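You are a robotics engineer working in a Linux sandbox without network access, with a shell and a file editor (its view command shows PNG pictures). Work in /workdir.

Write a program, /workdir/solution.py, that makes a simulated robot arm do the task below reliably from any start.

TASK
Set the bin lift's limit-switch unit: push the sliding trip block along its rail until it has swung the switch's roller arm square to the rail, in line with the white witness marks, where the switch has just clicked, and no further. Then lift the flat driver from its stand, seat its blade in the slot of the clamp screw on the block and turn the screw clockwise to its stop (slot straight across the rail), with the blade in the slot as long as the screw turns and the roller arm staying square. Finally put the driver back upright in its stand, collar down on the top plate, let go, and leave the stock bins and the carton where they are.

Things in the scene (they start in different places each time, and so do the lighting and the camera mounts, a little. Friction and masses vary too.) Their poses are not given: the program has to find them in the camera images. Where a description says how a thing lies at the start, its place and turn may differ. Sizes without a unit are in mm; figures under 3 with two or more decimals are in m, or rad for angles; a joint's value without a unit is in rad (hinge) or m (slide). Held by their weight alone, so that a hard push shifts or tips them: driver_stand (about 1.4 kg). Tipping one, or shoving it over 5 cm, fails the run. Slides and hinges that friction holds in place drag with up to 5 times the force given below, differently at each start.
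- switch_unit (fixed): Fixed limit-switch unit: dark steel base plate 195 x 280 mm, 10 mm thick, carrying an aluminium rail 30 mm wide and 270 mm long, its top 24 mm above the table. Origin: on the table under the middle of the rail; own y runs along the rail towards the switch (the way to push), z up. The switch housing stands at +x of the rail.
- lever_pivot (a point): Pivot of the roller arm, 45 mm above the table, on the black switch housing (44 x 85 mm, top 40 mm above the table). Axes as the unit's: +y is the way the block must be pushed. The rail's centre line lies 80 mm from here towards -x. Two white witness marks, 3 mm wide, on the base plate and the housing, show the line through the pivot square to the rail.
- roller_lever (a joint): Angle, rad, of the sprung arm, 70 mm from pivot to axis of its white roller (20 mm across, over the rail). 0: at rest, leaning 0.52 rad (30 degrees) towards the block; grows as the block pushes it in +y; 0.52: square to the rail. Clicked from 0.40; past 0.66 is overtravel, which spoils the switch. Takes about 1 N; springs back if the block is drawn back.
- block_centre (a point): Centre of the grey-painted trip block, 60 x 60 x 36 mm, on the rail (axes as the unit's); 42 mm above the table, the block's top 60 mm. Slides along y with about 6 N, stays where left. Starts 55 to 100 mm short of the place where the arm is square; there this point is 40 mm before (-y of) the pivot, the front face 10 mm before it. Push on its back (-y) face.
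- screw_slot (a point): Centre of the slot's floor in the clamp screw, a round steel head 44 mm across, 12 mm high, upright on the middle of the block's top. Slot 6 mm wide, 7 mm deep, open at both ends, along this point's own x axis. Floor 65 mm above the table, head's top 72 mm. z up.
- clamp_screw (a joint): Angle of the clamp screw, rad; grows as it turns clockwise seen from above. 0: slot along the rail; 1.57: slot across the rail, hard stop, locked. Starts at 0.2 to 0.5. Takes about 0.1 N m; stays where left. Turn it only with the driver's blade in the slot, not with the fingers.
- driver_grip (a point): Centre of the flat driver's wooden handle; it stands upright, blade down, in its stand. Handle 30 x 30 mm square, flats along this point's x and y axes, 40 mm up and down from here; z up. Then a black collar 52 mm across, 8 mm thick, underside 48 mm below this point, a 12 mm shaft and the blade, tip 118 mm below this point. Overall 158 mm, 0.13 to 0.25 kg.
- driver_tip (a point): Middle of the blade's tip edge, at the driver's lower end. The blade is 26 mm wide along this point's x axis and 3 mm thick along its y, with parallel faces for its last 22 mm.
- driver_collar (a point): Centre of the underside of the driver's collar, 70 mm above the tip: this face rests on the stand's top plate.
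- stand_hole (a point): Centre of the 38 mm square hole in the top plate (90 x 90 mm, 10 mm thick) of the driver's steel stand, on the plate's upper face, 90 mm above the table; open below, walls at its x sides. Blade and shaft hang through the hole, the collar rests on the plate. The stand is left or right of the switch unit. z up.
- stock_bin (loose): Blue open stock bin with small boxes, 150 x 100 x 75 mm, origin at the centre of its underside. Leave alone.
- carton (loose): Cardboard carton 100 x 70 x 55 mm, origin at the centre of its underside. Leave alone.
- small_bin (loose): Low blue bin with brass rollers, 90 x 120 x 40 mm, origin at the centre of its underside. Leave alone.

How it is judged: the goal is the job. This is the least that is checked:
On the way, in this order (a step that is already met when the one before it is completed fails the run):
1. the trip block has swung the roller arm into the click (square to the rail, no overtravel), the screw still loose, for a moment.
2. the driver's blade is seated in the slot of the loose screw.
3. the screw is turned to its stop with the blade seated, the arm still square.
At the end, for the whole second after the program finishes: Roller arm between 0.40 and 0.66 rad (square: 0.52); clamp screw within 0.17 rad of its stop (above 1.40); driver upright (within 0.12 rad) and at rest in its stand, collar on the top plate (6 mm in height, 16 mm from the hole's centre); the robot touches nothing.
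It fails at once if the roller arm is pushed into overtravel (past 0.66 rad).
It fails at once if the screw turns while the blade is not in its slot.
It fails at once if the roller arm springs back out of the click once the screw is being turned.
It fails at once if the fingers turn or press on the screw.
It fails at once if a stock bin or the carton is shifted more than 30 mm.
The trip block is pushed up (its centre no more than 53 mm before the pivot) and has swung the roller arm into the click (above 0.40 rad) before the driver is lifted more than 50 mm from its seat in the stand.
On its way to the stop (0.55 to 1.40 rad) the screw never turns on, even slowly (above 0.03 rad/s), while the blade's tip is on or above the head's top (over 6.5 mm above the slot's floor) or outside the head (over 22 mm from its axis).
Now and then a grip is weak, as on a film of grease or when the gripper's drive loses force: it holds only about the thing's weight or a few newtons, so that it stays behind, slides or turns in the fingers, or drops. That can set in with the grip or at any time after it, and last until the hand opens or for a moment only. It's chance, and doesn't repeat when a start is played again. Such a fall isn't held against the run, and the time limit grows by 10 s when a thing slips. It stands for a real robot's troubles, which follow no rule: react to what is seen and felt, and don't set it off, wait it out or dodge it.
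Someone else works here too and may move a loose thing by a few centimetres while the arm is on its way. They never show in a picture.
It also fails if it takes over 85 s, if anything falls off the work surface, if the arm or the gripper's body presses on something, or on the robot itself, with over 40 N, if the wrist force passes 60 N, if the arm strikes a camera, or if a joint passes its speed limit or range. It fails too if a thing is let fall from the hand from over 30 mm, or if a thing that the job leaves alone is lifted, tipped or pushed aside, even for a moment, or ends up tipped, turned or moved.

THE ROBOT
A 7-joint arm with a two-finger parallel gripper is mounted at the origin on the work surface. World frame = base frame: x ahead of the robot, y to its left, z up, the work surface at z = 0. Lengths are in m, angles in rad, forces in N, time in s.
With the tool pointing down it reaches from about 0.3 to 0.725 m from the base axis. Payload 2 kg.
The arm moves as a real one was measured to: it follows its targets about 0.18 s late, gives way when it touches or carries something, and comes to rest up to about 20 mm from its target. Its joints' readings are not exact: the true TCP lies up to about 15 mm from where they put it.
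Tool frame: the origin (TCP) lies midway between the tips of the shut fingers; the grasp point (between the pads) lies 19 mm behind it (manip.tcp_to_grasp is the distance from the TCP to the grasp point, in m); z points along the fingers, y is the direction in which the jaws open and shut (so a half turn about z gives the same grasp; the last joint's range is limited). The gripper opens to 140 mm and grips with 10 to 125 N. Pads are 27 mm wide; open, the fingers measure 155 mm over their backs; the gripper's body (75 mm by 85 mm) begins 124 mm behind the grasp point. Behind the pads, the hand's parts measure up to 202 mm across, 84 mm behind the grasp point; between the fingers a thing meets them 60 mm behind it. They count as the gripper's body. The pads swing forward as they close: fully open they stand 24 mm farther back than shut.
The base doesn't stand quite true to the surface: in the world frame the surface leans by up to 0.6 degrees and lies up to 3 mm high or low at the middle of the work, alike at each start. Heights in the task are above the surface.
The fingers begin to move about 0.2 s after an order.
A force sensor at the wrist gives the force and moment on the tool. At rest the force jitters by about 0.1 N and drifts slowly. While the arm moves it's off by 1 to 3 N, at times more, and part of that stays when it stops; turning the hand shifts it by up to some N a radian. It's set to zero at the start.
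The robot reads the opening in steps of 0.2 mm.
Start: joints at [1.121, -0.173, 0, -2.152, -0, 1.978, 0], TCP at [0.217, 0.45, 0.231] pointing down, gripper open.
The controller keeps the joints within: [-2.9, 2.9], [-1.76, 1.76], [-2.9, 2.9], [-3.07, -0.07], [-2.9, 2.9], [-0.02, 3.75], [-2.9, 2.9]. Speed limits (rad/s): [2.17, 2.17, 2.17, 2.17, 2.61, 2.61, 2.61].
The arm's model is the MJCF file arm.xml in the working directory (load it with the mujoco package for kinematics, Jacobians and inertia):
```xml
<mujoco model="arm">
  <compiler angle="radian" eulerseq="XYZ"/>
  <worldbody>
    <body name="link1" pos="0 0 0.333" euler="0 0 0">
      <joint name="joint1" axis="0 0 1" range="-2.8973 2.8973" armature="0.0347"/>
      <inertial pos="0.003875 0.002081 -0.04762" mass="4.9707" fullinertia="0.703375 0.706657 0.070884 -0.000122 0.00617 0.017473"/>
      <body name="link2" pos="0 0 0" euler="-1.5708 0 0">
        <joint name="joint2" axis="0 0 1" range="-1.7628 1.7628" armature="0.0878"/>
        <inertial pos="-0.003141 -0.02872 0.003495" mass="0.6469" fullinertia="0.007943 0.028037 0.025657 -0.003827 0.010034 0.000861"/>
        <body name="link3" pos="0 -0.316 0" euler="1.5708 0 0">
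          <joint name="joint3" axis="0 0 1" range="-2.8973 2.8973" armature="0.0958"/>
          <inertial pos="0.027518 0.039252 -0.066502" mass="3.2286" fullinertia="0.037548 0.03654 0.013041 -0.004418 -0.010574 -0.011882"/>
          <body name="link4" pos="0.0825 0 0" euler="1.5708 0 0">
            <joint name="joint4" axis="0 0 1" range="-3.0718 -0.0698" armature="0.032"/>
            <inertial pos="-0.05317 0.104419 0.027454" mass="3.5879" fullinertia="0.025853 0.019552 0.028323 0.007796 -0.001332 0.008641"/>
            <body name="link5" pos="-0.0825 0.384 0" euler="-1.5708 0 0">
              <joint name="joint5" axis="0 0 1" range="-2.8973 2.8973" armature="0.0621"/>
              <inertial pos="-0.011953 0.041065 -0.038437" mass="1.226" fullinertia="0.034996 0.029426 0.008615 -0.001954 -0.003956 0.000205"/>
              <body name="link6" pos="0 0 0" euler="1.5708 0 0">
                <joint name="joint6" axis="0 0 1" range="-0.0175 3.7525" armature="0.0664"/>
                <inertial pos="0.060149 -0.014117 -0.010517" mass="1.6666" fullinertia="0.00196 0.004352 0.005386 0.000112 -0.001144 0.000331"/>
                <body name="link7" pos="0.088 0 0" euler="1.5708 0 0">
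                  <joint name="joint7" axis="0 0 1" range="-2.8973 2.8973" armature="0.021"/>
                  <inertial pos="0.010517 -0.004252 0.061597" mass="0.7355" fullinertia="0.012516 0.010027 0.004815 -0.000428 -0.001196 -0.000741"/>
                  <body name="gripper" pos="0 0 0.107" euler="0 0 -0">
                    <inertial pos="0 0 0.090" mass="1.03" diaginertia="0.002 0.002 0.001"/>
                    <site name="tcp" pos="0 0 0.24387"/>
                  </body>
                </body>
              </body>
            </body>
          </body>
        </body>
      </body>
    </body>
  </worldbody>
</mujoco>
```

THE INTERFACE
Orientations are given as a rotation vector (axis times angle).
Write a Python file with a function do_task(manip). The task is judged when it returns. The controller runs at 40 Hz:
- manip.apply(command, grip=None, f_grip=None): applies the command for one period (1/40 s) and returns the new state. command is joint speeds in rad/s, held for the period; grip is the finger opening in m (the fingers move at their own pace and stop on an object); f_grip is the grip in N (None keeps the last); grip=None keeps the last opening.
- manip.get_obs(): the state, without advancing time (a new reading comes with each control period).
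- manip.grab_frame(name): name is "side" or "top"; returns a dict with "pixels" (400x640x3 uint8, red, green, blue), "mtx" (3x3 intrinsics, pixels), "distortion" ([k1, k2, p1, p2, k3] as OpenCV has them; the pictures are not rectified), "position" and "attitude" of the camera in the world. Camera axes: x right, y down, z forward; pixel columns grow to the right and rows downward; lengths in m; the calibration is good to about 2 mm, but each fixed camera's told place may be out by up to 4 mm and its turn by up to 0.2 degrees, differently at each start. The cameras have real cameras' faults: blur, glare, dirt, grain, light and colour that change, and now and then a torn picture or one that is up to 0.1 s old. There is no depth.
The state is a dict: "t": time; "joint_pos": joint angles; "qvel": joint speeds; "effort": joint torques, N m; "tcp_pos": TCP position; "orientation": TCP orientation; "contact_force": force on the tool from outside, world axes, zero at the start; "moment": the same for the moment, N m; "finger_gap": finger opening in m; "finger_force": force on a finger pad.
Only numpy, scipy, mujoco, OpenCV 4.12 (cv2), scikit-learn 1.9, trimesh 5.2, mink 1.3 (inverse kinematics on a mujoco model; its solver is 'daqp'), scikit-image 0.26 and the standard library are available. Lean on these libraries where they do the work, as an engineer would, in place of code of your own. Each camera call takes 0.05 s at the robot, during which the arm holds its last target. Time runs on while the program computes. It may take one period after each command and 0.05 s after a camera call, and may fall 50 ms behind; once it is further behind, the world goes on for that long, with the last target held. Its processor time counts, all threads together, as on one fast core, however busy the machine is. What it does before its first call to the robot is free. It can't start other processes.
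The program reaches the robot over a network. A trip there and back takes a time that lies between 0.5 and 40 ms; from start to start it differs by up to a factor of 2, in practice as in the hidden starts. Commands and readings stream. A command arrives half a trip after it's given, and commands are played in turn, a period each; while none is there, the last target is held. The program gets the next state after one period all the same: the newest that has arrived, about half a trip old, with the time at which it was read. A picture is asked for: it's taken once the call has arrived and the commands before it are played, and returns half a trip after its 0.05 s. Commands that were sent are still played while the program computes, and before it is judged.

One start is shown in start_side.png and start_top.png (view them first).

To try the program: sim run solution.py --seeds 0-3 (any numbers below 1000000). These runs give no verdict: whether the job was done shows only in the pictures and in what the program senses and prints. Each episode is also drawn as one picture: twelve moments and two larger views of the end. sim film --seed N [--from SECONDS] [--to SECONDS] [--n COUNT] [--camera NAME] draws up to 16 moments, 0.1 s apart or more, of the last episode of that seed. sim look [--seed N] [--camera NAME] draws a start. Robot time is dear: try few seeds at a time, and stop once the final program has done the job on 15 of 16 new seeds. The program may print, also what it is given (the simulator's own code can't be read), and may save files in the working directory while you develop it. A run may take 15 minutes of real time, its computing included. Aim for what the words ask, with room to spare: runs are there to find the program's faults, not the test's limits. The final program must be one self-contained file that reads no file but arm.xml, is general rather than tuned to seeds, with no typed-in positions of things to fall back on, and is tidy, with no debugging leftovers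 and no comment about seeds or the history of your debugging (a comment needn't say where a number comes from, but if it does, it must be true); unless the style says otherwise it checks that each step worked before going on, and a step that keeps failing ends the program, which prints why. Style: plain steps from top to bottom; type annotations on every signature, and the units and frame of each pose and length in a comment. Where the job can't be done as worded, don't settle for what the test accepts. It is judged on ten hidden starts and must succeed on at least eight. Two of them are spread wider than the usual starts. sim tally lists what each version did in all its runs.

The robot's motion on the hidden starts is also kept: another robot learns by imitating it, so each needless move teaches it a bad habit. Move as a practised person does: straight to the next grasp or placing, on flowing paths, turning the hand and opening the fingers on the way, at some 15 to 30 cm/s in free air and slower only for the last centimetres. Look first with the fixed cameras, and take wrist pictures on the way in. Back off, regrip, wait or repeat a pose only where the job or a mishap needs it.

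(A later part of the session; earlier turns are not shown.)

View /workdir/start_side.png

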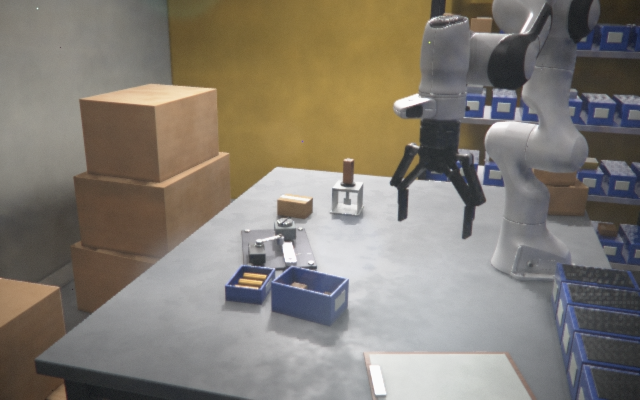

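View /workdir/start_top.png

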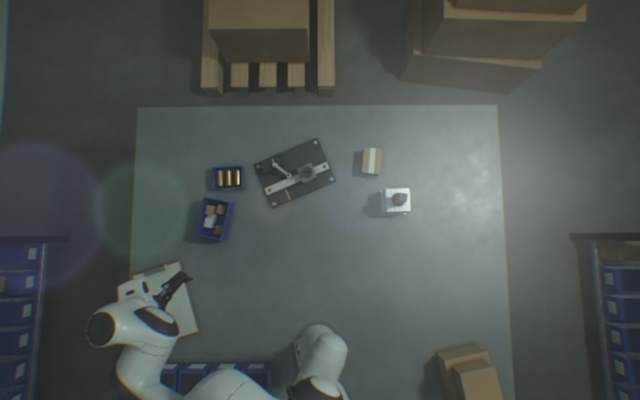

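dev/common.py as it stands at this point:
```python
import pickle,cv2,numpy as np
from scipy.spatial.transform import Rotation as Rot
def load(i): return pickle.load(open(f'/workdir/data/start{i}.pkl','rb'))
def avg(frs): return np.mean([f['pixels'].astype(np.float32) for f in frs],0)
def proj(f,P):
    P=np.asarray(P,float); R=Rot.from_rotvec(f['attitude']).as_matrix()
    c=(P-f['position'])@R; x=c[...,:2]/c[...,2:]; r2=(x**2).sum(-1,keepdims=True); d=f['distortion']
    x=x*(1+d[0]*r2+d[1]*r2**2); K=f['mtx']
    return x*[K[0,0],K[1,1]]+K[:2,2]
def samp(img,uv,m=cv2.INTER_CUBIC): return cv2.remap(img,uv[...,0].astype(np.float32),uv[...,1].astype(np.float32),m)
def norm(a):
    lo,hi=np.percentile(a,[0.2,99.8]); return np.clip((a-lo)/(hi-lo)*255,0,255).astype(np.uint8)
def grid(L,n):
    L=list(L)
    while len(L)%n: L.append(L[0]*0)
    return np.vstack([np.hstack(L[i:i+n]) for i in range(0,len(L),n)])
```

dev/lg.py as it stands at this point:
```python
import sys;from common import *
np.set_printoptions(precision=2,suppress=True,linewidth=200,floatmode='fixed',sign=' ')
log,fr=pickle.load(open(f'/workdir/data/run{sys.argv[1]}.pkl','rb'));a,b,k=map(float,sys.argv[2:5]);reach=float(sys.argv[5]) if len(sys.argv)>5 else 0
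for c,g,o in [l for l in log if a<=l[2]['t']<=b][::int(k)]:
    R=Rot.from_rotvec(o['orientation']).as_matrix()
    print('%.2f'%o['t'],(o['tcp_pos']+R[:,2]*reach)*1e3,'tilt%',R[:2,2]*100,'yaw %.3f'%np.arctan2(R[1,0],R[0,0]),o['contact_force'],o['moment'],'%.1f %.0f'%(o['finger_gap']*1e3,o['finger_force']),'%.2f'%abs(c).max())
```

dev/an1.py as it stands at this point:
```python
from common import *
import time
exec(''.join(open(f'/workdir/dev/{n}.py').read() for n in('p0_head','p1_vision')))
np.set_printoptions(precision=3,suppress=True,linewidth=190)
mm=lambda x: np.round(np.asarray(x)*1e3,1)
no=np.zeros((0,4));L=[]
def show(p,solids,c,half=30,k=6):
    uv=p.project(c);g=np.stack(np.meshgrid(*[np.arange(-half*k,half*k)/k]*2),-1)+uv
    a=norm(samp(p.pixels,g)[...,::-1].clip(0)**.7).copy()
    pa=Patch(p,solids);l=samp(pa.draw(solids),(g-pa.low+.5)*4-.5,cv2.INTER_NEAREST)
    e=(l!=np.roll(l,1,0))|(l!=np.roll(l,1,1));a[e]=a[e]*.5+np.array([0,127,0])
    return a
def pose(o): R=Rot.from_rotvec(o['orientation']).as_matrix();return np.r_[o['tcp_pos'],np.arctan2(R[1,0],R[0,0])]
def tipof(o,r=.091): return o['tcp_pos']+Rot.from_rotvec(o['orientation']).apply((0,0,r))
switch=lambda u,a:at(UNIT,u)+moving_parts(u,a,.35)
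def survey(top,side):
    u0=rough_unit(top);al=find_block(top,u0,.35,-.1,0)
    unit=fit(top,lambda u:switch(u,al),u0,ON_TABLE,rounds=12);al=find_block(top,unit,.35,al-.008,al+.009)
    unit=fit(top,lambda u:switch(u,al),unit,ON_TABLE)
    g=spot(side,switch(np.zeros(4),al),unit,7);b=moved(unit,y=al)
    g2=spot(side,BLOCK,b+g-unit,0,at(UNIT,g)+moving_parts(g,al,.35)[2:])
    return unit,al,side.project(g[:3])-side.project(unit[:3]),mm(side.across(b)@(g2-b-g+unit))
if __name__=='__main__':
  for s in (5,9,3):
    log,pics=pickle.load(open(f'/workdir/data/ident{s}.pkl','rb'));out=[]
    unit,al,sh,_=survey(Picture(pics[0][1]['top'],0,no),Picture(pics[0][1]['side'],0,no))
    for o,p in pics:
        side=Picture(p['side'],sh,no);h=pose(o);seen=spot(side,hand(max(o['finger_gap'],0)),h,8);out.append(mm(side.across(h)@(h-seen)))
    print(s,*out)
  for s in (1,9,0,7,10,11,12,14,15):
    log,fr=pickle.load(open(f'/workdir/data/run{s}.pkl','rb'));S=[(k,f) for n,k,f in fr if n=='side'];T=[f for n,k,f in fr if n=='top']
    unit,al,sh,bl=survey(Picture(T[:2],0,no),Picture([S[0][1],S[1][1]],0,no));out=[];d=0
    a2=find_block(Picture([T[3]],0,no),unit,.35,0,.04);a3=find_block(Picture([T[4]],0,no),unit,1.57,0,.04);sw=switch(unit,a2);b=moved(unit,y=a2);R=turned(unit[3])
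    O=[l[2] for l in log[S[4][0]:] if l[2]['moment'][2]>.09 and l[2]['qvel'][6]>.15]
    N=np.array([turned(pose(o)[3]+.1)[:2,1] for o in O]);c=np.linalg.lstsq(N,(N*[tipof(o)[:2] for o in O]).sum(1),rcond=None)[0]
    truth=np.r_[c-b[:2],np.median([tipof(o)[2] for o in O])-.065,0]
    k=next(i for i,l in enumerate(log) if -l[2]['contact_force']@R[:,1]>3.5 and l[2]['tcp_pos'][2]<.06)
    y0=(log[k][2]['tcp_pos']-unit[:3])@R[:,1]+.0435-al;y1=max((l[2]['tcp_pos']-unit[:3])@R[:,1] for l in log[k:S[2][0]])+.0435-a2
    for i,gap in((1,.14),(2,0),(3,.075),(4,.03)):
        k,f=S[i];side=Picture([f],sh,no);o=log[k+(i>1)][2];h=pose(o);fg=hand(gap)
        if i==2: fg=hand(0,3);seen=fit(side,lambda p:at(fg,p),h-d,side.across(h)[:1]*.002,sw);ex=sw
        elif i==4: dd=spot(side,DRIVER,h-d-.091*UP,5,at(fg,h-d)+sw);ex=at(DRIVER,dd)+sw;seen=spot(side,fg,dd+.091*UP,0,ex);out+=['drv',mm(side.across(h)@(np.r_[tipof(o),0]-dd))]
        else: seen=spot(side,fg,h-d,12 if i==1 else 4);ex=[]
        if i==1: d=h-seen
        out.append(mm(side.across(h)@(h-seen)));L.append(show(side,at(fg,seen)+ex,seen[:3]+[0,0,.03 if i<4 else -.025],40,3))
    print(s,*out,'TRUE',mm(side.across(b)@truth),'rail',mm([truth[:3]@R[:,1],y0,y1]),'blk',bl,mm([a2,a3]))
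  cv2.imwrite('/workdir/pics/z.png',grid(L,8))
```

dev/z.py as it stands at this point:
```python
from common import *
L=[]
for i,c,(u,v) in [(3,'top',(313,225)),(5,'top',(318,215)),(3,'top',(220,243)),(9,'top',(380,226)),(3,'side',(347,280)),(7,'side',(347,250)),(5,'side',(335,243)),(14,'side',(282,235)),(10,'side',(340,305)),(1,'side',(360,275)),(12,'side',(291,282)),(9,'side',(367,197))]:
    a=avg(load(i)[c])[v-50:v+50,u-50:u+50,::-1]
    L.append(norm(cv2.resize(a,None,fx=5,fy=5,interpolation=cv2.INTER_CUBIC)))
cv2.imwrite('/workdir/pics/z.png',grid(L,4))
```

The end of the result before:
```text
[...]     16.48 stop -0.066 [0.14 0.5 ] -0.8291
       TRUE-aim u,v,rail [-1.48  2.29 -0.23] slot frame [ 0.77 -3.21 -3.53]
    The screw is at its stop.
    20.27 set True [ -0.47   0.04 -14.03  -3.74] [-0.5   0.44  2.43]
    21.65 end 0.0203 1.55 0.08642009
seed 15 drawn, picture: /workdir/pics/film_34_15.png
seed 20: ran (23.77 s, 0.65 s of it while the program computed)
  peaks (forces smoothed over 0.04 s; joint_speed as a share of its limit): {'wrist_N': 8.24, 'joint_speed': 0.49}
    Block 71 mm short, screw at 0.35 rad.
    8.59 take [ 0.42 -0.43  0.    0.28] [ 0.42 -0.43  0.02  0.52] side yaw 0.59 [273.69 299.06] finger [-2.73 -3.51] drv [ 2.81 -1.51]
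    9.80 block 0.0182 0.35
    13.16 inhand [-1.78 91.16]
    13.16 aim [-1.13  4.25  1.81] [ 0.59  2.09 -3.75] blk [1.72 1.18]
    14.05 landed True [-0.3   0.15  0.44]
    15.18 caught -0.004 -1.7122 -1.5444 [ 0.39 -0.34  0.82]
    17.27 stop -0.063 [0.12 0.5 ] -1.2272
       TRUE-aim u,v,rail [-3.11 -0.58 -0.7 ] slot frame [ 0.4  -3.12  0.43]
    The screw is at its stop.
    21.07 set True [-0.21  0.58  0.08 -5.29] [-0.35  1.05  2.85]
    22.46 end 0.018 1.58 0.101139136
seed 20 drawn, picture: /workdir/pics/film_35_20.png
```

```bash
cd /workdir; cat > dev/replay.py <<'E'
"""Re-run the vision of the current program on recorded frames."""
from common import *
import time,sys,os;os.chdir('/workdir')
exec(''.join(open(f'/workdir/dev/{n}.py').read() for n in('p0_head','p1_vision','p2_arm','p3_task')))
np.set_printoptions(precision=2,suppress=True,linewidth=190)
mm=lambda x: np.round(np.asarray(x)*1e3,1)
def DEBUG(*a,**k): pass
def show(p,solids,c,half=30,k=6):
    uv=p.project(c);g=np.stack(np.meshgrid(*[np.arange(-half*k,half*k)/k]*2),-1)+uv
    a=norm(samp(p.pixels,g)[...,::-1].clip(0)**.7).copy()
    if solids:
      pa=Patch(p,solids);l=samp(pa.draw(solids),(g-pa.low+.5)*4-.5,cv2.INTER_NEAREST)
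      e=(l!=np.roll(l,1,0))|(l!=np.roll(l,1,1));a[e]=a[e]*.5+np.array([0,127,0])
    return a
class Play:
    def __init__(s,seed): s.log,s.fr=pickle.load(open(f'data/run{seed}.pkl','rb'));s.i=0;s.k=0
    def get_obs(s): return s.log[s.k][2]
    def grab_frame(s,n):
        m,k,f=s.fr[s.i];assert m==n;s.i+=1;s.k=k+1;return f
def seek(p,arm,i): p.i=i;arm.state=p.log[p.fr[i][1]+1][2];arm.linkage.update(arm.state['joint_pos']);arm.reference=arm.pose
E
cat > dev/an3.py <<'E'
from replay import *
L=[]
for s in sys.argv[1:]:
    p=Play(s);arm=Arm(p);cell=survey(arm);cell.along=.02
    seek(p,arm,4);side=arm.look('side',cell.shift);L.append(show(side,[],cell.stand[:3]+[0,0,.14],60,4))
    seek(p,arm,5);check_switch(arm,cell);seek(p,arm,5);L.append(show(arm.look('top'),at(UNIT,cell.unit)+moving_parts(cell.unit,cell.along,cell.screw),moved(cell.block,.03,.02,.05)[:3],20,12))
    seek(p,arm,6);side,tip,held=look_at_driver(arm,cell);L.append(show(side,held+at(BLOCK,cell.block),tip[:3]+[0,0,.06],40,6))
    side.pixels=abs(side.pixels-side.behind);L.append(show(side,[],tip[:3]+[0,0,.06],40,6))
cv2.imwrite('/workdir/pics/z.png',grid(L,4))
E
python dev/an3.py 1 15 20; python dev/lg.py 1 3.2 5.6 2; python dev/lg.py 1 7.3 9.5 3;  python dev/lg.py 1 11.3 14.2 3 .091
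```

View /workdir/pics/z.png

```text
Block 65 mm short, screw at 0.38 rad.
Block 66 mm short, screw at 0.30 rad.
Block 71 mm short, screw at 0.35 rad.
3.22 [ 567.09   26.68   89.32] tilt% [-0.35 -0.04] yaw 1.683 [ 1.42  0.02 -0.14] [-0.12 -0.14  0.00] 0.0 0 0.51
3.27 [ 567.53   26.83   81.55] tilt% [-0.34 -0.03] yaw 1.684 [ 0.81  0.47 -0.33] [-0.05 -0.12 -0.01] 0.0 0 0.22
3.32 [ 567.45   27.24   73.77] tilt% [-0.31 -0.02] yaw 1.684 [ 0.27  0.65 -0.49] [-0.03 -0.08 -0.00] 0.0 0 0.15
3.37 [ 567.18   27.54   66.37] tilt% [-0.28 -0.01] yaw 1.685 [-0.12  0.54 -0.72] [-0.02 -0.07 -0.00] 0.0 0 0.10
3.42 [ 566.88   27.64   59.76] tilt% [-0.26 -0.00] yaw 1.685 [ 0.99  0.68 -0.27] [-0.04 -0.06 -0.00] 0.0 0 0.08
3.47 [ 566.63   27.79   54.33] tilt% [-0.26 -0.00] yaw 1.685 [ 0.39  0.27 -0.72] [-0.07 -0.06 -0.01] 0.0 0 0.06
3.52 [ 566.46   28.16   50.32] tilt% [-0.26 -0.00] yaw 1.686 [-0.27  0.29 -1.03] [-0.08 -0.06 -0.01] 0.0 0 0.07
3.57 [ 566.35   28.85   47.80] tilt% [-0.26 -0.01] yaw 1.686 [ 0.14  0.11 -1.45] [-0.09 -0.06 -0.01] 0.0 0 0.07
3.62 [ 566.33   29.94   46.64] tilt% [-0.24 -0.00] yaw 1.686 [ 0.68  0.20 -1.07] [-0.08 -0.06 -0.00] 0.0 0 0.06
3.67 [ 566.33   31.36   46.46] tilt% [-0.21 -0.00] yaw 1.686 [-0.01  0.32 -0.42] [-0.08 -0.02 -0.00] 0.0 0 0.06
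3.72 [ 566.50   33.05   46.53] tilt% [-0.14  0.00] yaw 1.686 [ 0.41  0.22 -0.43] [-0.06 -0.07 -0.00] 0.0 0 0.06
3.77 [ 566.46   34.85   46.55] tilt% [-0.12  0.00] yaw 1.686 [ 0.42  0.72 -0.27] [-0.05 -0.07 -0.01] 0.0 0 0.05
3.82 [ 566.39   36.70   46.56] tilt% [-0.10  0.00] yaw 1.686 [ 0.77  0.49 -0.35] [-0.04 -0.06 -0.00] 0.0 0 0.05
3.87 [ 566.32   38.30   46.57] tilt% [-0.09 -0.03] yaw 1.686 [ 0.57 -5.05  0.65] [-2.46 -0.19  0.01] 0.0 4 0.05
3.92 [ 566.33   38.27   46.58] tilt% [-0.08 -0.11] yaw 1.684 [-0.17 -1.69  0.72] [-0.78  0.07  0.00] -0.0 1 0.39
3.97 [ 566.31   38.37   46.56] tilt% [-0.09 -0.11] yaw 1.684 [ 0.05 -2.90  0.94] [-1.22  0.13  0.03] -0.0 2 0.17
4.02 [ 566.26   39.04   46.57] tilt% [-0.09 -0.11] yaw 1.683 [-0.26 -6.93  1.23] [-2.37  0.14  0.05] -0.0 3 0.17
4.07 [ 566.06   40.69   46.57] tilt% [-0.09 -0.11] yaw 1.682 [ 0.69 -7.20  0.94] [-2.63 -0.05  0.06] -0.0 4 0.18
4.12 [ 565.74   43.44   46.55] tilt% [-0.10 -0.12] yaw 1.682 [ 0.95 -7.62  1.05] [-2.67 -0.14  0.06] -0.0 4 0.14
4.17 [ 565.41   46.94   46.53] tilt% [-0.11 -0.13] yaw 1.682 [ 0.20 -7.68  1.04] [-2.74 -0.05  0.06] -0.0 4 0.13
4.22 [ 564.99   51.07   46.51] tilt% [-0.11 -0.15] yaw 1.683 [ 0.47 -8.22  1.01] [-2.80 -0.08  0.06] -0.0 4 0.14
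4.27 [ 564.53   55.64   46.48] tilt% [-0.12 -0.16] yaw 1.684 [ 0.93 -7.87  0.99] [-2.80 -0.12  0.06] -0.0 4 0.16
4.32 [ 564.02   60.40   46.48] tilt% [-0.12 -0.16] yaw 1.685 [ 1.50 -7.77 -0.10] [-2.78 -0.31  0.05] 0.0 4 0.15
4.37 [ 563.51   65.19   46.47] tilt% [-0.11 -0.16] yaw 1.685 [ 2.00 -7.74 -0.29] [-2.78 -0.49  0.05] 0.0 4 0.15
4.42 [ 563.03   69.94   46.45] tilt% [-0.07 -0.15] yaw 1.686 [ 1.93 -7.57 -1.00] [-2.73 -0.53  0.04] 0.0 4 0.20
4.47 [ 562.57   74.40   46.45] tilt% [-0.03 -0.15] yaw 1.686 [ 2.12 -7.39 -2.49] [-2.85 -0.66  0.04] 0.0 4 0.21
4.52 [ 562.13   78.38   46.42] tilt% [-0.00 -0.14] yaw 1.685 [ 2.68 -7.43 -2.10] [-2.85 -0.74  0.02] 0.0 4 0.14
4.57 [ 561.70   82.06   46.38] tilt% [ 0.02 -0.14] yaw 1.685 [ 3.05 -7.44 -2.06] [-2.83 -0.87  0.02] 0.0 4 0.09
4.62 [ 561.27   85.47   46.33] tilt% [ 0.04 -0.13] yaw 1.685 [ 3.31 -7.21 -1.83] [-2.72 -1.05  0.01] 0.0 4 0.07
4.67 [ 560.94   88.56   46.32] tilt% [ 0.06 -0.13] yaw 1.684 [ 3.54 -7.22 -2.46] [-2.66 -1.14  0.01] 0.0 4 0.06
4.72 [ 560.72   91.27   46.30] tilt% [ 0.08 -0.12] yaw 1.684 [ 2.64 -6.95 -1.33] [-2.64 -0.79  0.02] 0.0 4 0.05
4.77 [ 560.47   93.65   46.29] tilt% [ 0.09 -0.12] yaw 1.684 [ 2.73 -6.59 -1.41] [-2.59 -0.85  0.01] 0.0 4 0.04
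4.82 [ 560.26   95.73   46.28] tilt% [ 0.09 -0.11] yaw 1.684 [ 2.71 -6.47 -1.51] [-2.55 -0.85  0.02] 0.0 4 0.04
4.87 [ 560.09   97.52   46.27] tilt% [ 0.10 -0.11] yaw 1.684 [ 2.75 -6.62 -1.20] [-2.51 -0.77  0.02] 0.0 4 0.03
4.92 [ 559.92   99.01   46.27] tilt% [ 0.11 -0.11] yaw 1.684 [ 2.54 -6.47 -1.63] [-2.46 -0.83  0.02] 0.0 4 0.02
4.97 [ 559.79  100.20   46.25] tilt% [ 0.11 -0.11] yaw 1.684 [ 2.38 -6.78 -1.53] [-2.42 -0.81  0.01] 0.0 4 0.02
5.02 [ 559.71  101.15   46.26] tilt% [ 0.12 -0.11] yaw 1.684 [ 2.45 -6.53 -1.25] [-2.40 -0.81  0.01] 0.0 3 1.01
5.07 [ 559.62  101.87   46.25] tilt% [ 0.12 -0.10] yaw 1.684 [ 2.45 -6.51 -1.43] [-2.38 -0.84  0.01] 0.0 3 0.20
5.12 [ 559.59  102.15   46.24] tilt% [ 0.12 -0.11] yaw 1.684 [ 2.57 -4.22 -1.49] [-1.87 -0.82  0.01] 0.0 3 0.16
5.17 [ 559.63  101.95   46.25] tilt% [ 0.12 -0.09] yaw 1.684 [ 1.14 -1.06 -0.97] [-0.54 -0.33 -0.01] 0.0 1 0.16
5.22 [ 559.63  101.90   46.24] tilt% [ 0.12 -0.09] yaw 1.683 [ 1.05 -0.49 -0.62] [-0.40 -0.30 -0.00] 0.0 1 0.20
5.27 [ 559.66  101.80   46.25] tilt% [ 0.12 -0.09] yaw 1.683 [ 0.29  0.62  0.22] [-0.03 -0.04 -0.01] 0.0 0 0.24
5.32 [ 559.71  101.69   46.31] tilt% [ 0.13 -0.08] yaw 1.683 [ 0.29  0.58  0.19] [-0.02 -0.04 -0.00] 0.0 0 0.33
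5.37 [ 559.85  101.34   46.81] tilt% [ 0.16 -0.08] yaw 1.682 [ 0.34  0.65 -0.44] [-0.01 -0.05 -0.00] 0.0 0 0.42
5.42 [ 559.97  100.68   48.41] tilt% [ 0.17 -0.08] yaw 1.682 [ 0.37  0.46 -1.45] [-0.02 -0.04 -0.00] 0.0 0 0.52
5.47 [ 560.09   99.76   51.79] tilt% [ 0.16 -0.08] yaw 1.681 [ 0.10  0.55 -1.55] [-0.04 -0.05 -0.00] 0.0 0 0.57
5.52 [ 560.26   98.70   57.47] tilt% [ 0.14 -0.08] yaw 1.681 [ 0.31  0.42 -1.30] [-0.06 -0.05 -0.00] 0.0 0 1.01
5.57 [ 560.46   97.70   65.70] tilt% [ 0.13 -0.08] yaw 1.681 [ 1.69  0.65 -1.16] [-0.08 -0.05  0.00] 0.0 0 0.72
7.32 [ 383.15  341.50  214.76] tilt% [ 0.10 -0.02] yaw -0.254 [-1.97  0.15  0.19] [ 0.15  0.17 -0.03] 75.1 0 0.03
7.39 [ 377.93  348.05  214.56] tilt% [ 0.09 -0.04] yaw -0.306 [-2.07  0.47 -0.08] [ 0.17  0.19 -0.03] 75.1 0 0.14
7.47 [ 375.40  351.48  214.31] tilt% [ 0.06 -0.06] yaw -0.334 [-1.42  0.64  0.50] [ 0.16  0.17 -0.03] 75.1 0 0.11
7.54 [ 374.99  352.35  214.09] tilt% [ 0.04 -0.08] yaw -0.343 [-1.40  0.38  0.07] [ 0.10  0.11 -0.02] 75.1 0 0.47
7.83 [ 375.74  352.33  213.69] tilt% [-0.02 -0.12] yaw -0.344 [-0.67  0.24  0.30] [ 0.04  0.05 -0.01] 75.1 0 0.48
7.90 [ 375.79  352.38  213.67] tilt% [-0.02 -0.12] yaw -0.344 [-0.75  0.04  0.20] [ 0.04  0.06 -0.01] 75.1 0 0.28
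7.97 [ 375.79  352.37  213.66] tilt% [-0.02 -0.12] yaw -0.344 [-0.69 -0.07  0.20] [ 0.04  0.07 -0.01] 75.1 0 0.34
8.05 [ 376.00  352.58  212.88] tilt% [ 0.00 -0.10] yaw -0.344 [-1.24  0.37  0.99] [ 0.04  0.08 -0.01] 75.1 0 0.46
8.12 [ 376.74  353.30  208.88] tilt% [ 0.10 -0.00] yaw -0.344 [-0.58  0.13  1.66] [ 0.05  0.08 -0.00] 75.1 0 0.48
8.20 [ 377.72  354.22  200.08] tilt% [ 0.16  0.05] yaw -0.344 [-0.91  1.07  0.99] [ 0.06  0.07 -0.01] 75.1 0 0.44
8.28 [ 378.58  355.03  186.92] tilt% [ 0.13  0.03] yaw -0.344 [-1.42  0.30  0.96] [ 0.07  0.06 -0.01] 75.1 0 0.41
8.35 [ 379.05  355.50  171.66] tilt% [ 0.02 -0.08] yaw -0.344 [-1.45  0.39 -0.08] [ 0.07  0.06 -0.01] 75.1 0 0.44
8.43 [ 379.18  355.61  156.61] tilt% [-0.11 -0.19] yaw -0.344 [-0.78  0.16 -0.16] [ 0.07  0.05 -0.01] 75.1 0 0.40
8.50 [ 379.18  355.63  142.71] tilt% [-0.16 -0.24] yaw -0.344 [-0.66  0.29 -0.51] [ 0.08  0.06 -0.01] 75.1 0 0.25
8.57 [ 379.22  355.67  130.08] tilt% [-0.14 -0.22] yaw -0.344 [-0.55  0.32 -0.98] [ 0.07  0.07 -0.01] 75.1 0 0.08
8.65 [ 379.30  355.76  119.64] tilt% [-0.09 -0.17] yaw -0.344 [-1.18  0.27 -1.12] [ 0.06  0.07 -0.00] 75.1 0 0.04
8.72 [ 379.33  355.80  112.79] tilt% [-0.03 -0.12] yaw -0.344 [-0.83  0.24 -1.48] [ 0.06  0.08  0.00] 75.1 0 0.03
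8.80 [ 379.31  355.78  110.10] tilt% [ 0.02 -0.07] yaw -0.344 [-1.02  0.29 -1.07] [ 0.05  0.07 -0.00] 75.1 0 0.27
8.93 [ 379.42  355.89  110.06] tilt% [ 0.07 -0.01] yaw -0.344 [-1.11  0.47  0.18] [ 0.09  0.05 -0.01] 70.9 0 0.00
9.00 [ 379.45  355.91  110.14] tilt% [ 0.08 -0.00] yaw -0.344 [-0.98  0.25  0.25] [ 0.06  0.08 -0.00] 52.6 0 0.08
9.07 [ 379.59  356.07  110.28] tilt% [ 0.12  0.03] yaw -0.344 [-1.44  0.62  0.48] [ 0.22  0.14 -0.03] 33.9 0 0.15
9.15 [ 379.69  356.20  110.58] tilt% [ 0.17  0.08] yaw -0.344 [-0.73  0.35 -0.44] [ 0.07  0.04  0.01] 29.4 68 0.02
9.22 [ 379.62  356.15  110.52] tilt% [ 0.15  0.07] yaw -0.344 [-0.78  0.26  0.17] [ 0.12  0.02 -0.01] 29.4 68 0.21
9.30 [ 379.62  356.17  110.54] tilt% [ 0.16  0.07] yaw -0.344 [-0.80  0.26 -0.09] [ 0.10  0.02 -0.01] 29.4 68 0.31
9.38 [ 379.71  356.23  110.82] tilt% [ 0.20  0.10] yaw -0.344 [-1.12 -0.30 -1.65] [ 0.06  0.06 -0.01] 29.4 68 0.37
9.45 [ 379.64  356.20  112.34] tilt% [ 0.24  0.15] yaw -0.344 [-1.06  0.21 -2.53] [ 0.05  0.06 -0.01] 29.4 68 0.50
11.30 [ 549.77  149.10  111.46] tilt% [-0.17 -0.12] yaw 1.300 [ 0.59 -0.29 -0.55] [-0.20 -0.15  0.02] 29.4 68 0.35
11.38 [ 553.04  145.03  105.05] tilt% [-0.30 -0.15] yaw 1.331 [ 1.35 -0.54 -0.66] [-0.18 -0.16  0.02] 29.4 68 0.17
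11.45 [ 555.00  144.06   97.43] tilt% [-0.26 -0.14] yaw 1.341 [ 0.98 -0.71 -1.78] [-0.11 -0.15  0.01] 29.4 68 0.47
11.53 [ 555.38  144.31   90.01] tilt% [-0.20 -0.12] yaw 1.342 [ 0.44 -0.05 -2.59] [-0.01 -0.08 -0.00] 29.4 68 0.03
11.60 [ 554.98  144.23   84.78] tilt% [-0.21 -0.12] yaw 1.342 [-0.15  0.25 -2.61] [-0.07 -0.06  0.00] 29.4 68 0.02
11.68 [ 554.49  144.10   82.55] tilt% [-0.24 -0.13] yaw 1.342 [ 0.16 -0.40 -2.37] [-0.08 -0.04 -0.00] 29.4 68 0.23
11.80 [ 554.57  144.12   82.41] tilt% [-0.21 -0.12] yaw 1.342 [ 0.01  0.13 -1.69] [-0.03 -0.02 -0.00] 29.4 68 0.00
12.00 [ 554.57  144.12   82.42] tilt% [-0.21 -0.12] yaw 1.342 [ 0.43 -0.26 -1.77] [-0.05 -0.05 -0.01] 29.4 68 0.34
12.07 [ 554.56  144.13   82.41] tilt% [-0.21 -0.12] yaw 1.342 [ 0.17  0.10 -1.74] [-0.04 -0.06 -0.01] 29.4 68 0.20
12.15 [ 554.60  144.13   82.38] tilt% [-0.21 -0.12] yaw 1.342 [-0.19  0.09 -1.73] [-0.05  0.01 -0.01] 29.4 68 0.05
12.22 [ 555.52  144.38   82.14] tilt% [-0.15 -0.11] yaw 1.342 [-0.25  0.17 -1.01] [-0.06  0.00  0.00] 29.4 68 0.10
12.30 [ 557.49  145.01   81.46] tilt% [-0.02 -0.06] yaw 1.341 [ 0.38  0.30 -0.98] [-0.04 -0.05 -0.00] 29.4 68 0.12
12.38 [ 559.15  145.62   80.27] tilt% [ 0.09 -0.02] yaw 1.340 [ 0.35 -0.00 -1.45] [-0.03 -0.09  0.00] 29.4 68 0.16
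12.45 [ 559.85  145.86   78.65] tilt% [ 0.10 -0.01] yaw 1.339 [ 0.18  0.07 -1.13] [-0.05 -0.04 -0.00] 29.4 68 0.07
12.53 [ 560.20  145.95   76.89] tilt% [ 0.05 -0.02] yaw 1.339 [ 0.09  0.18 -0.95] [-0.04 -0.06  0.00] 29.4 68 0.06
12.60 [ 560.43  146.03   74.87] tilt% [ 0.02 -0.03] yaw 1.339 [ 0.20  0.39 -1.06] [-0.04 -0.07 -0.00] 29.4 68 0.06
12.68 [ 561.10  146.29   74.15] tilt% [ 0.15  0.00] yaw 1.339 [ 0.07  0.59  2.70] [-0.04  0.10 -0.00] 29.4 69 0.33
12.75 [ 561.58  146.55   74.31] tilt% [ 0.28  0.04] yaw 1.340 [ 0.05 -0.59 -0.16] [-0.25 -0.09  0.01] 29.4 68 0.18
12.82 [ 560.80  146.94   74.24] tilt% [ 0.24  0.03] yaw 1.340 [ 0.39  0.17  1.42] [-0.15 -0.17  0.01] 29.4 69 0.05
12.90 [ 559.83  147.53   74.29] tilt% [ 0.20  0.02] yaw 1.339 [ 1.21  0.29  0.86] [-0.12 -0.19 -0.00] 29.4 69 0.06
12.97 [ 558.54  148.01   74.22] tilt% [ 0.13 -0.00] yaw 1.339 [ 0.92  0.07  1.36] [-0.09 -0.16 -0.00] 29.4 69 0.08
13.05 [ 557.27  148.23   74.17] tilt% [ 0.06 -0.02] yaw 1.340 [ 0.48  0.27  1.92] [-0.05 -0.19 -0.00] 29.4 69 0.17
13.12 [ 556.82  148.15   74.13] tilt% [ 0.03 -0.03] yaw 1.340 [ 0.21  0.57  2.79] [ 0.04  0.07 -0.00] 29.4 69 0.08
13.20 [ 557.00  147.95   74.19] tilt% [ 0.04 -0.02] yaw 1.339 [-0.16  0.38  1.74] [ 0.10  0.12 -0.01] 29.4 69 0.05
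13.28 [ 557.44  147.58   74.19] tilt% [ 0.06 -0.02] yaw 1.338 [-0.29  0.62  1.85] [ 0.06  0.21 -0.01] 29.4 69 0.05
13.35 [ 558.30  147.09   74.18] tilt% [ 0.10 -0.01] yaw 1.337 [-0.03  0.53  2.24] [ 0.03  0.22 -0.01] 29.4 69 0.04
13.43 [ 559.46  146.60   74.19] tilt% [ 0.15  0.01] yaw 1.336 [-0.15  0.25  2.43] [ 0.00  0.25 -0.01] 29.4 69 0.04
13.50 [ 560.68  146.24   74.17] tilt% [ 0.21  0.02] yaw 1.335 [-0.33  0.35  2.89] [-0.04  0.18 -0.01] 29.4 69 0.03
13.57 [ 561.85  146.04   74.09] tilt% [ 0.26  0.03] yaw 1.334 [-0.29  0.14  2.84] [-0.07  0.20 -0.01] 29.4 69 0.03
13.65 [ 562.71  145.98   73.77] tilt% [ 0.26  0.03] yaw 1.334 [ 1.45  0.22 -0.33] [-0.08 -0.45 -0.01] 29.4 68 0.03
13.72 [ 562.87  145.65   72.08] tilt% [ 0.02 -0.03] yaw 1.335 [ 1.31  0.00 -1.46] [-0.17 -0.56 -0.01] 29.4 68 0.03
13.80 [ 562.85  145.14   69.71] tilt% [-0.32 -0.12] yaw 1.335 [ 1.39 -0.29 -1.56] [-0.14 -0.46 -0.01] 29.4 68 0.19
13.88 [ 562.83  144.88   66.75] tilt% [-0.58 -0.18] yaw 1.336 [-0.78 -0.51 18.54] [-0.31  0.81 -0.02] 29.4 71 1.60
13.95 [ 563.55  145.07   67.13] tilt% [-0.42 -0.14] yaw 1.336 [ 0.16  0.53  3.60] [ 0.06 -0.02  0.01] 29.4 69 1.14
14.03 [ 563.58  145.15   67.09] tilt% [-0.39 -0.11] yaw 1.327 [ 0.41 -0.20  3.87] [-0.11 -0.06  0.04] 29.4 69 1.54
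14.10 [ 563.75  145.19   67.07] tilt% [-0.29 -0.08] yaw 1.282 [ 0.32  0.07  4.34] [-0.20 -0.13  0.04] 29.4 69 1.83
14.18 [ 563.97  145.25   67.05] tilt% [-0.16 -0.05] yaw 1.205 [ 1.20 -0.16  5.10] [-0.28 -0.29  0.05] 29.4 69 1.21
```

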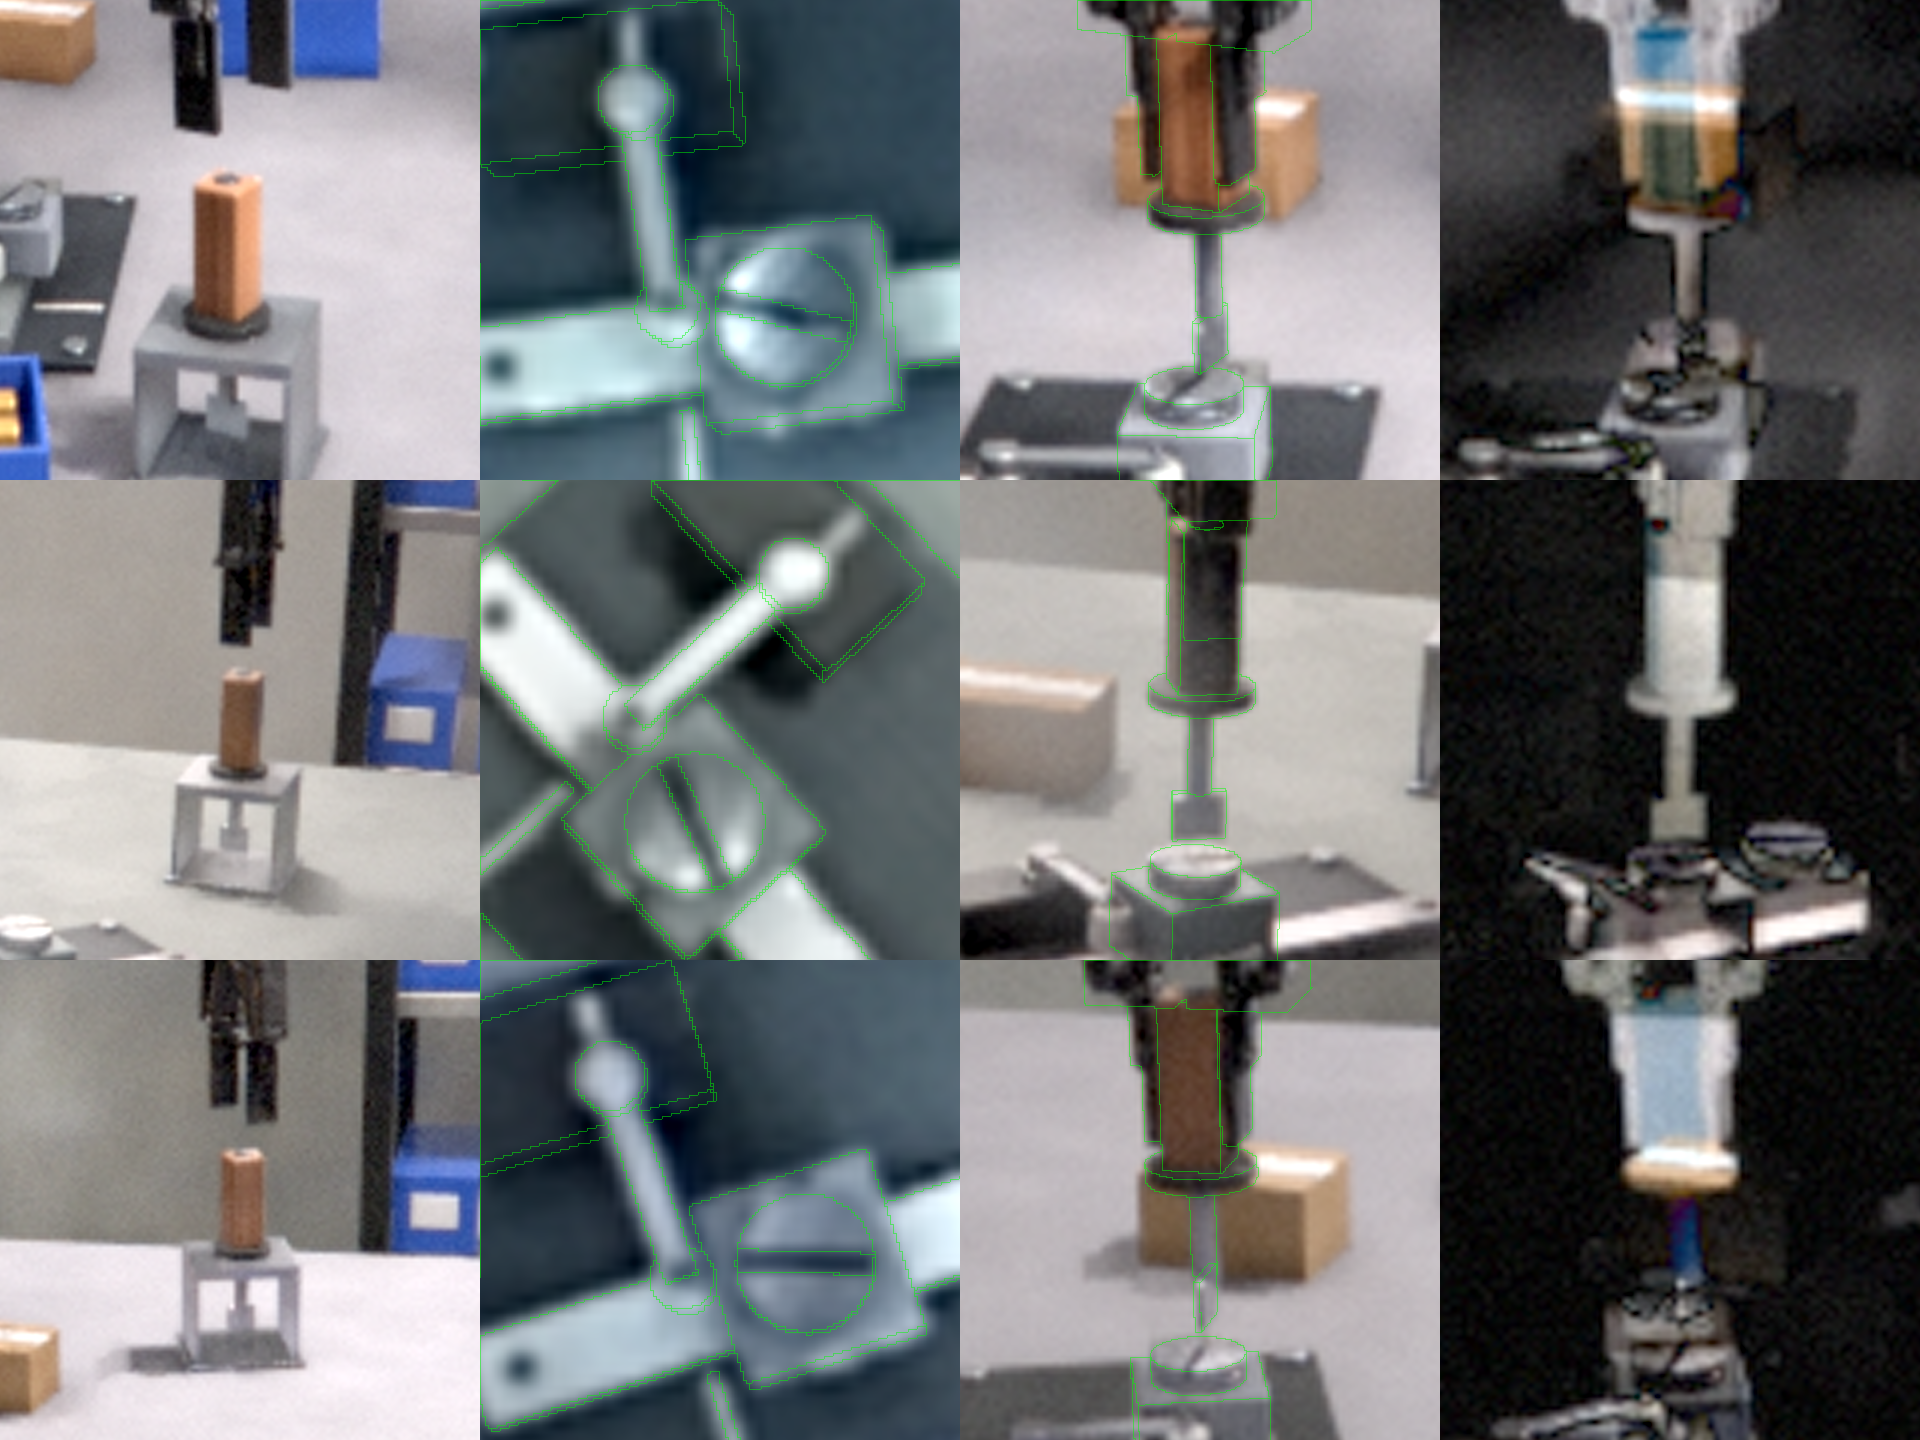

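```bash
cd /workdir; cat > dev/an4.py <<'E'
from replay import *
m=mujoco.MjModel.from_xml_path('arm.xml');d=mujoco.MjData(m);no=np.zeros((0,4));L=[]
def pose(o): R=Rot.from_rotvec(o['orientation']).as_matrix();return np.r_[o['tcp_pos'],np.arctan2(R[1,0],R[0,0])]
def pt(o,r): return np.r_[o['tcp_pos']+Rot.from_rotvec(o['orientation']).apply((0,0,r)),0]
def jac(o,p):
    d.qpos[:]=o['joint_pos'];mujoco.mj_forward(m,d);J=np.zeros((3,7));mujoco.mj_jac(m,d,J,None,p[:3],8)
    return np.c_[J[:,:6],np.eye(3),np.cross(np.eye(3)[:2],p[:3]-[.5,0,0]).T],J*d.qfrc_bias
CAP=[cylinder(.060,(-.001,0),20,BLACK)];H=.432
rows=[];b=[];tag=[]
for si,s in enumerate((5,9,3)):
    log,pics=pickle.load(open(f'/workdir/data/ident{s}.pkl','rb'))
    class P:
        get_obs=lambda s:pics[0][0]
        grab_frame=lambda s,n:pics[0][1][n][0]
    cell=survey(Arm(P()))
    for o,p in pics:
        side=Picture(p['side'],cell.shift,no);top=Picture(p['top'],0,no);h=pose(o);c=pt(o,-H)
        hh=np.r_[pt(o,-.025)[:3]-[0,0,.025],h[3]]
        for k,(pic,sh,x) in enumerate(((side,hand(max(o['finger_gap'],0)),hh),(top,CAP,c))):
            seen=spot(pic,sh,x,.02);A=pic.across(x)[:,:3];J,G=jac(o,x);R=np.zeros((2,36));R[:,si*11:si*11+11]=A@J;R[:,33]=A[:,2]*k;R[:,34]=-A@G[:,:4].sum(1)/30;R[:,35]=-A@G[:,4:].sum(1)/3
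            rows.append(R);b.append(A@(seen-x)[:3])
        L.append(show(top,at(CAP,seen),seen[:3],30,3))
A=np.vstack(rows);b=np.hstack(b);print(mm(b).reshape(-1,4).T)
for el in(1e-6,.01):
    pr=np.r_[np.tile([.008]*6+[.004]*3+[.003]*2,3),.02,el,el]
    x=np.linalg.solve(A.T@A/.0007**2+np.diag(pr**-2),A.T@b/.0007**2);print(mm(x[:33]).reshape(3,11),mm(x[33:]),mm((A@x-b).reshape(-1,4).std(0)))
print(mm(A@x-b).reshape(-1,4).T)
cv2.imwrite('/workdir/pics/z.png',grid(L,11))
E
python dev/an4.py
```

View /workdir/pics/z.png

```text
Block 63 mm short, screw at 0.28 rad.
Block 58 mm short, screw at 0.44 rad.
Block 75 mm short, screw at 0.36 rad.
[[ 6.2  6.1  4.1  4.5  3.6  4.4  3.9  3.8  3.5  3.5 -0.7  0.3  0.1 -3.6 -3.  -3.2 -2.4 -3.  -3.7 -3.9 -3.7 -9.2  5.9  5.9  3.8  4.7  4.6  4.7  3.9  3.8  3.1  3.2 -0.7]
 [ 3.1  5.2  4.   4.   4.7  4.4  4.4  5.5  5.1  5.6  6.   4.1  5.5  4.9  3.5  3.7  3.8  4.1  7.9  7.9  8.4  5.2  2.2  3.3  2.7  1.2  1.   1.1  1.2  5.1  5.1  5.6  1.8]
 [ 2.1  1.1 -1.9  0.9  1.7  3.2  1.5 -1.9 -1.2 -1.6 -1.5 -2.5  8.2 -0.  -2.3 -2.   4.3  6.1 -1.8 -1.5 -1.4 -7.1  2.2  1.6 -0.7 -0.3  0.1  0.2  0.2  1.   0.2 -0.  -2.1]
 [ 3.6  2.8  0.3  3.5  3.8  1.1 -1.   0.6  2.2  2.3  5.7  2.3  1.  -6.   7.1  8.   6.7  8.2 -4.9 -4.9 -4.5  4.9  5.4  3.7 -0.5  2.2  2.  -0.1 -0.4 -1.7  0.2  0.5  2.2]]
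[[ -3.6  -0.7   5.4  -1.8  11.2 -11.8  -0.4   2.4  -1.8   0.1   0.6]
 [ -8.3  10.4  17.5   5.7   4.1  -5.1   3.6  -0.4  -1.8   2.3   0.4]
 [ -5.8   3.    8.   -1.5  10.6  -5.3  -1.9  -1.4   0.3  -2.8   3.8]] [-7.6  0.   0. ] [0.5 0.7 1.3 1.1]
[[ -2.8  -5.8   4.4  -1.1  12.3 -12.    1.    2.7  -1.    0.3  -1.1]
 [ -7.3   5.3  16.4   6.3   5.2  -5.2   4.9  -0.1  -1.1   2.5  -1.3]
 [ -5.1  -2.2   7.1  -0.8  11.7  -5.5  -0.5  -1.1   1.   -2.6   2.1]] [-7.4  4.   1.3] [0.4 0.6 1.3 1.1]
[[-0.5 -0.1 -0.1 -0.6  0.3 -0.2  0.2 -0.3 -0.  -0.   0.6  0.9 -0.1  0.1 -0.3 -0.2 -0.6 -0.2 -0.2  0.  -0.1  1.3 -0.2 -0.  -0.3 -0.3 -0.2 -0.1 -0.1 -0.2  0.6  0.4  0.2]
 [-0.4 -0.7  0.8  0.4 -0.4 -0.2  0.3  0.3  0.7  0.3 -0.5 -0.5  0.2 -0.1  0.2 -0.  -0.4 -0.7 -0.2 -0.2 -0.6  1.9 -0.3  0.5 -0.  -0.1  0.1 -0.   0.7 -0.6 -0.6 -0.9  1. ]
 [-0.4 -0.3 -0.4  0.3 -0.5 -1.3  0.8 -0.1 -0.7 -0.3  0.6  4.9 -4.3 -0.5 -0.4 -0.9 -0.5 -0.9  0.  -0.2 -0.3 -2.8 -0.5  0.3  0.6 -0.1 -0.5 -0.3  0.8 -0.8 -0.   0.2 -0.1]
 [ 0.3 -1.  -0.3 -1.3 -1.6 -0.3  1.6  0.8 -0.9 -0.9  0.4  1.6 -0.2 -1.1  0.1 -0.8 -0.5 -2.7  0.4  0.3  0.1 -1.  -0.6 -0.7 -0.8 -1.4 -1.2  1.   1.8  2.   0.1 -0.1  1.1]]
```

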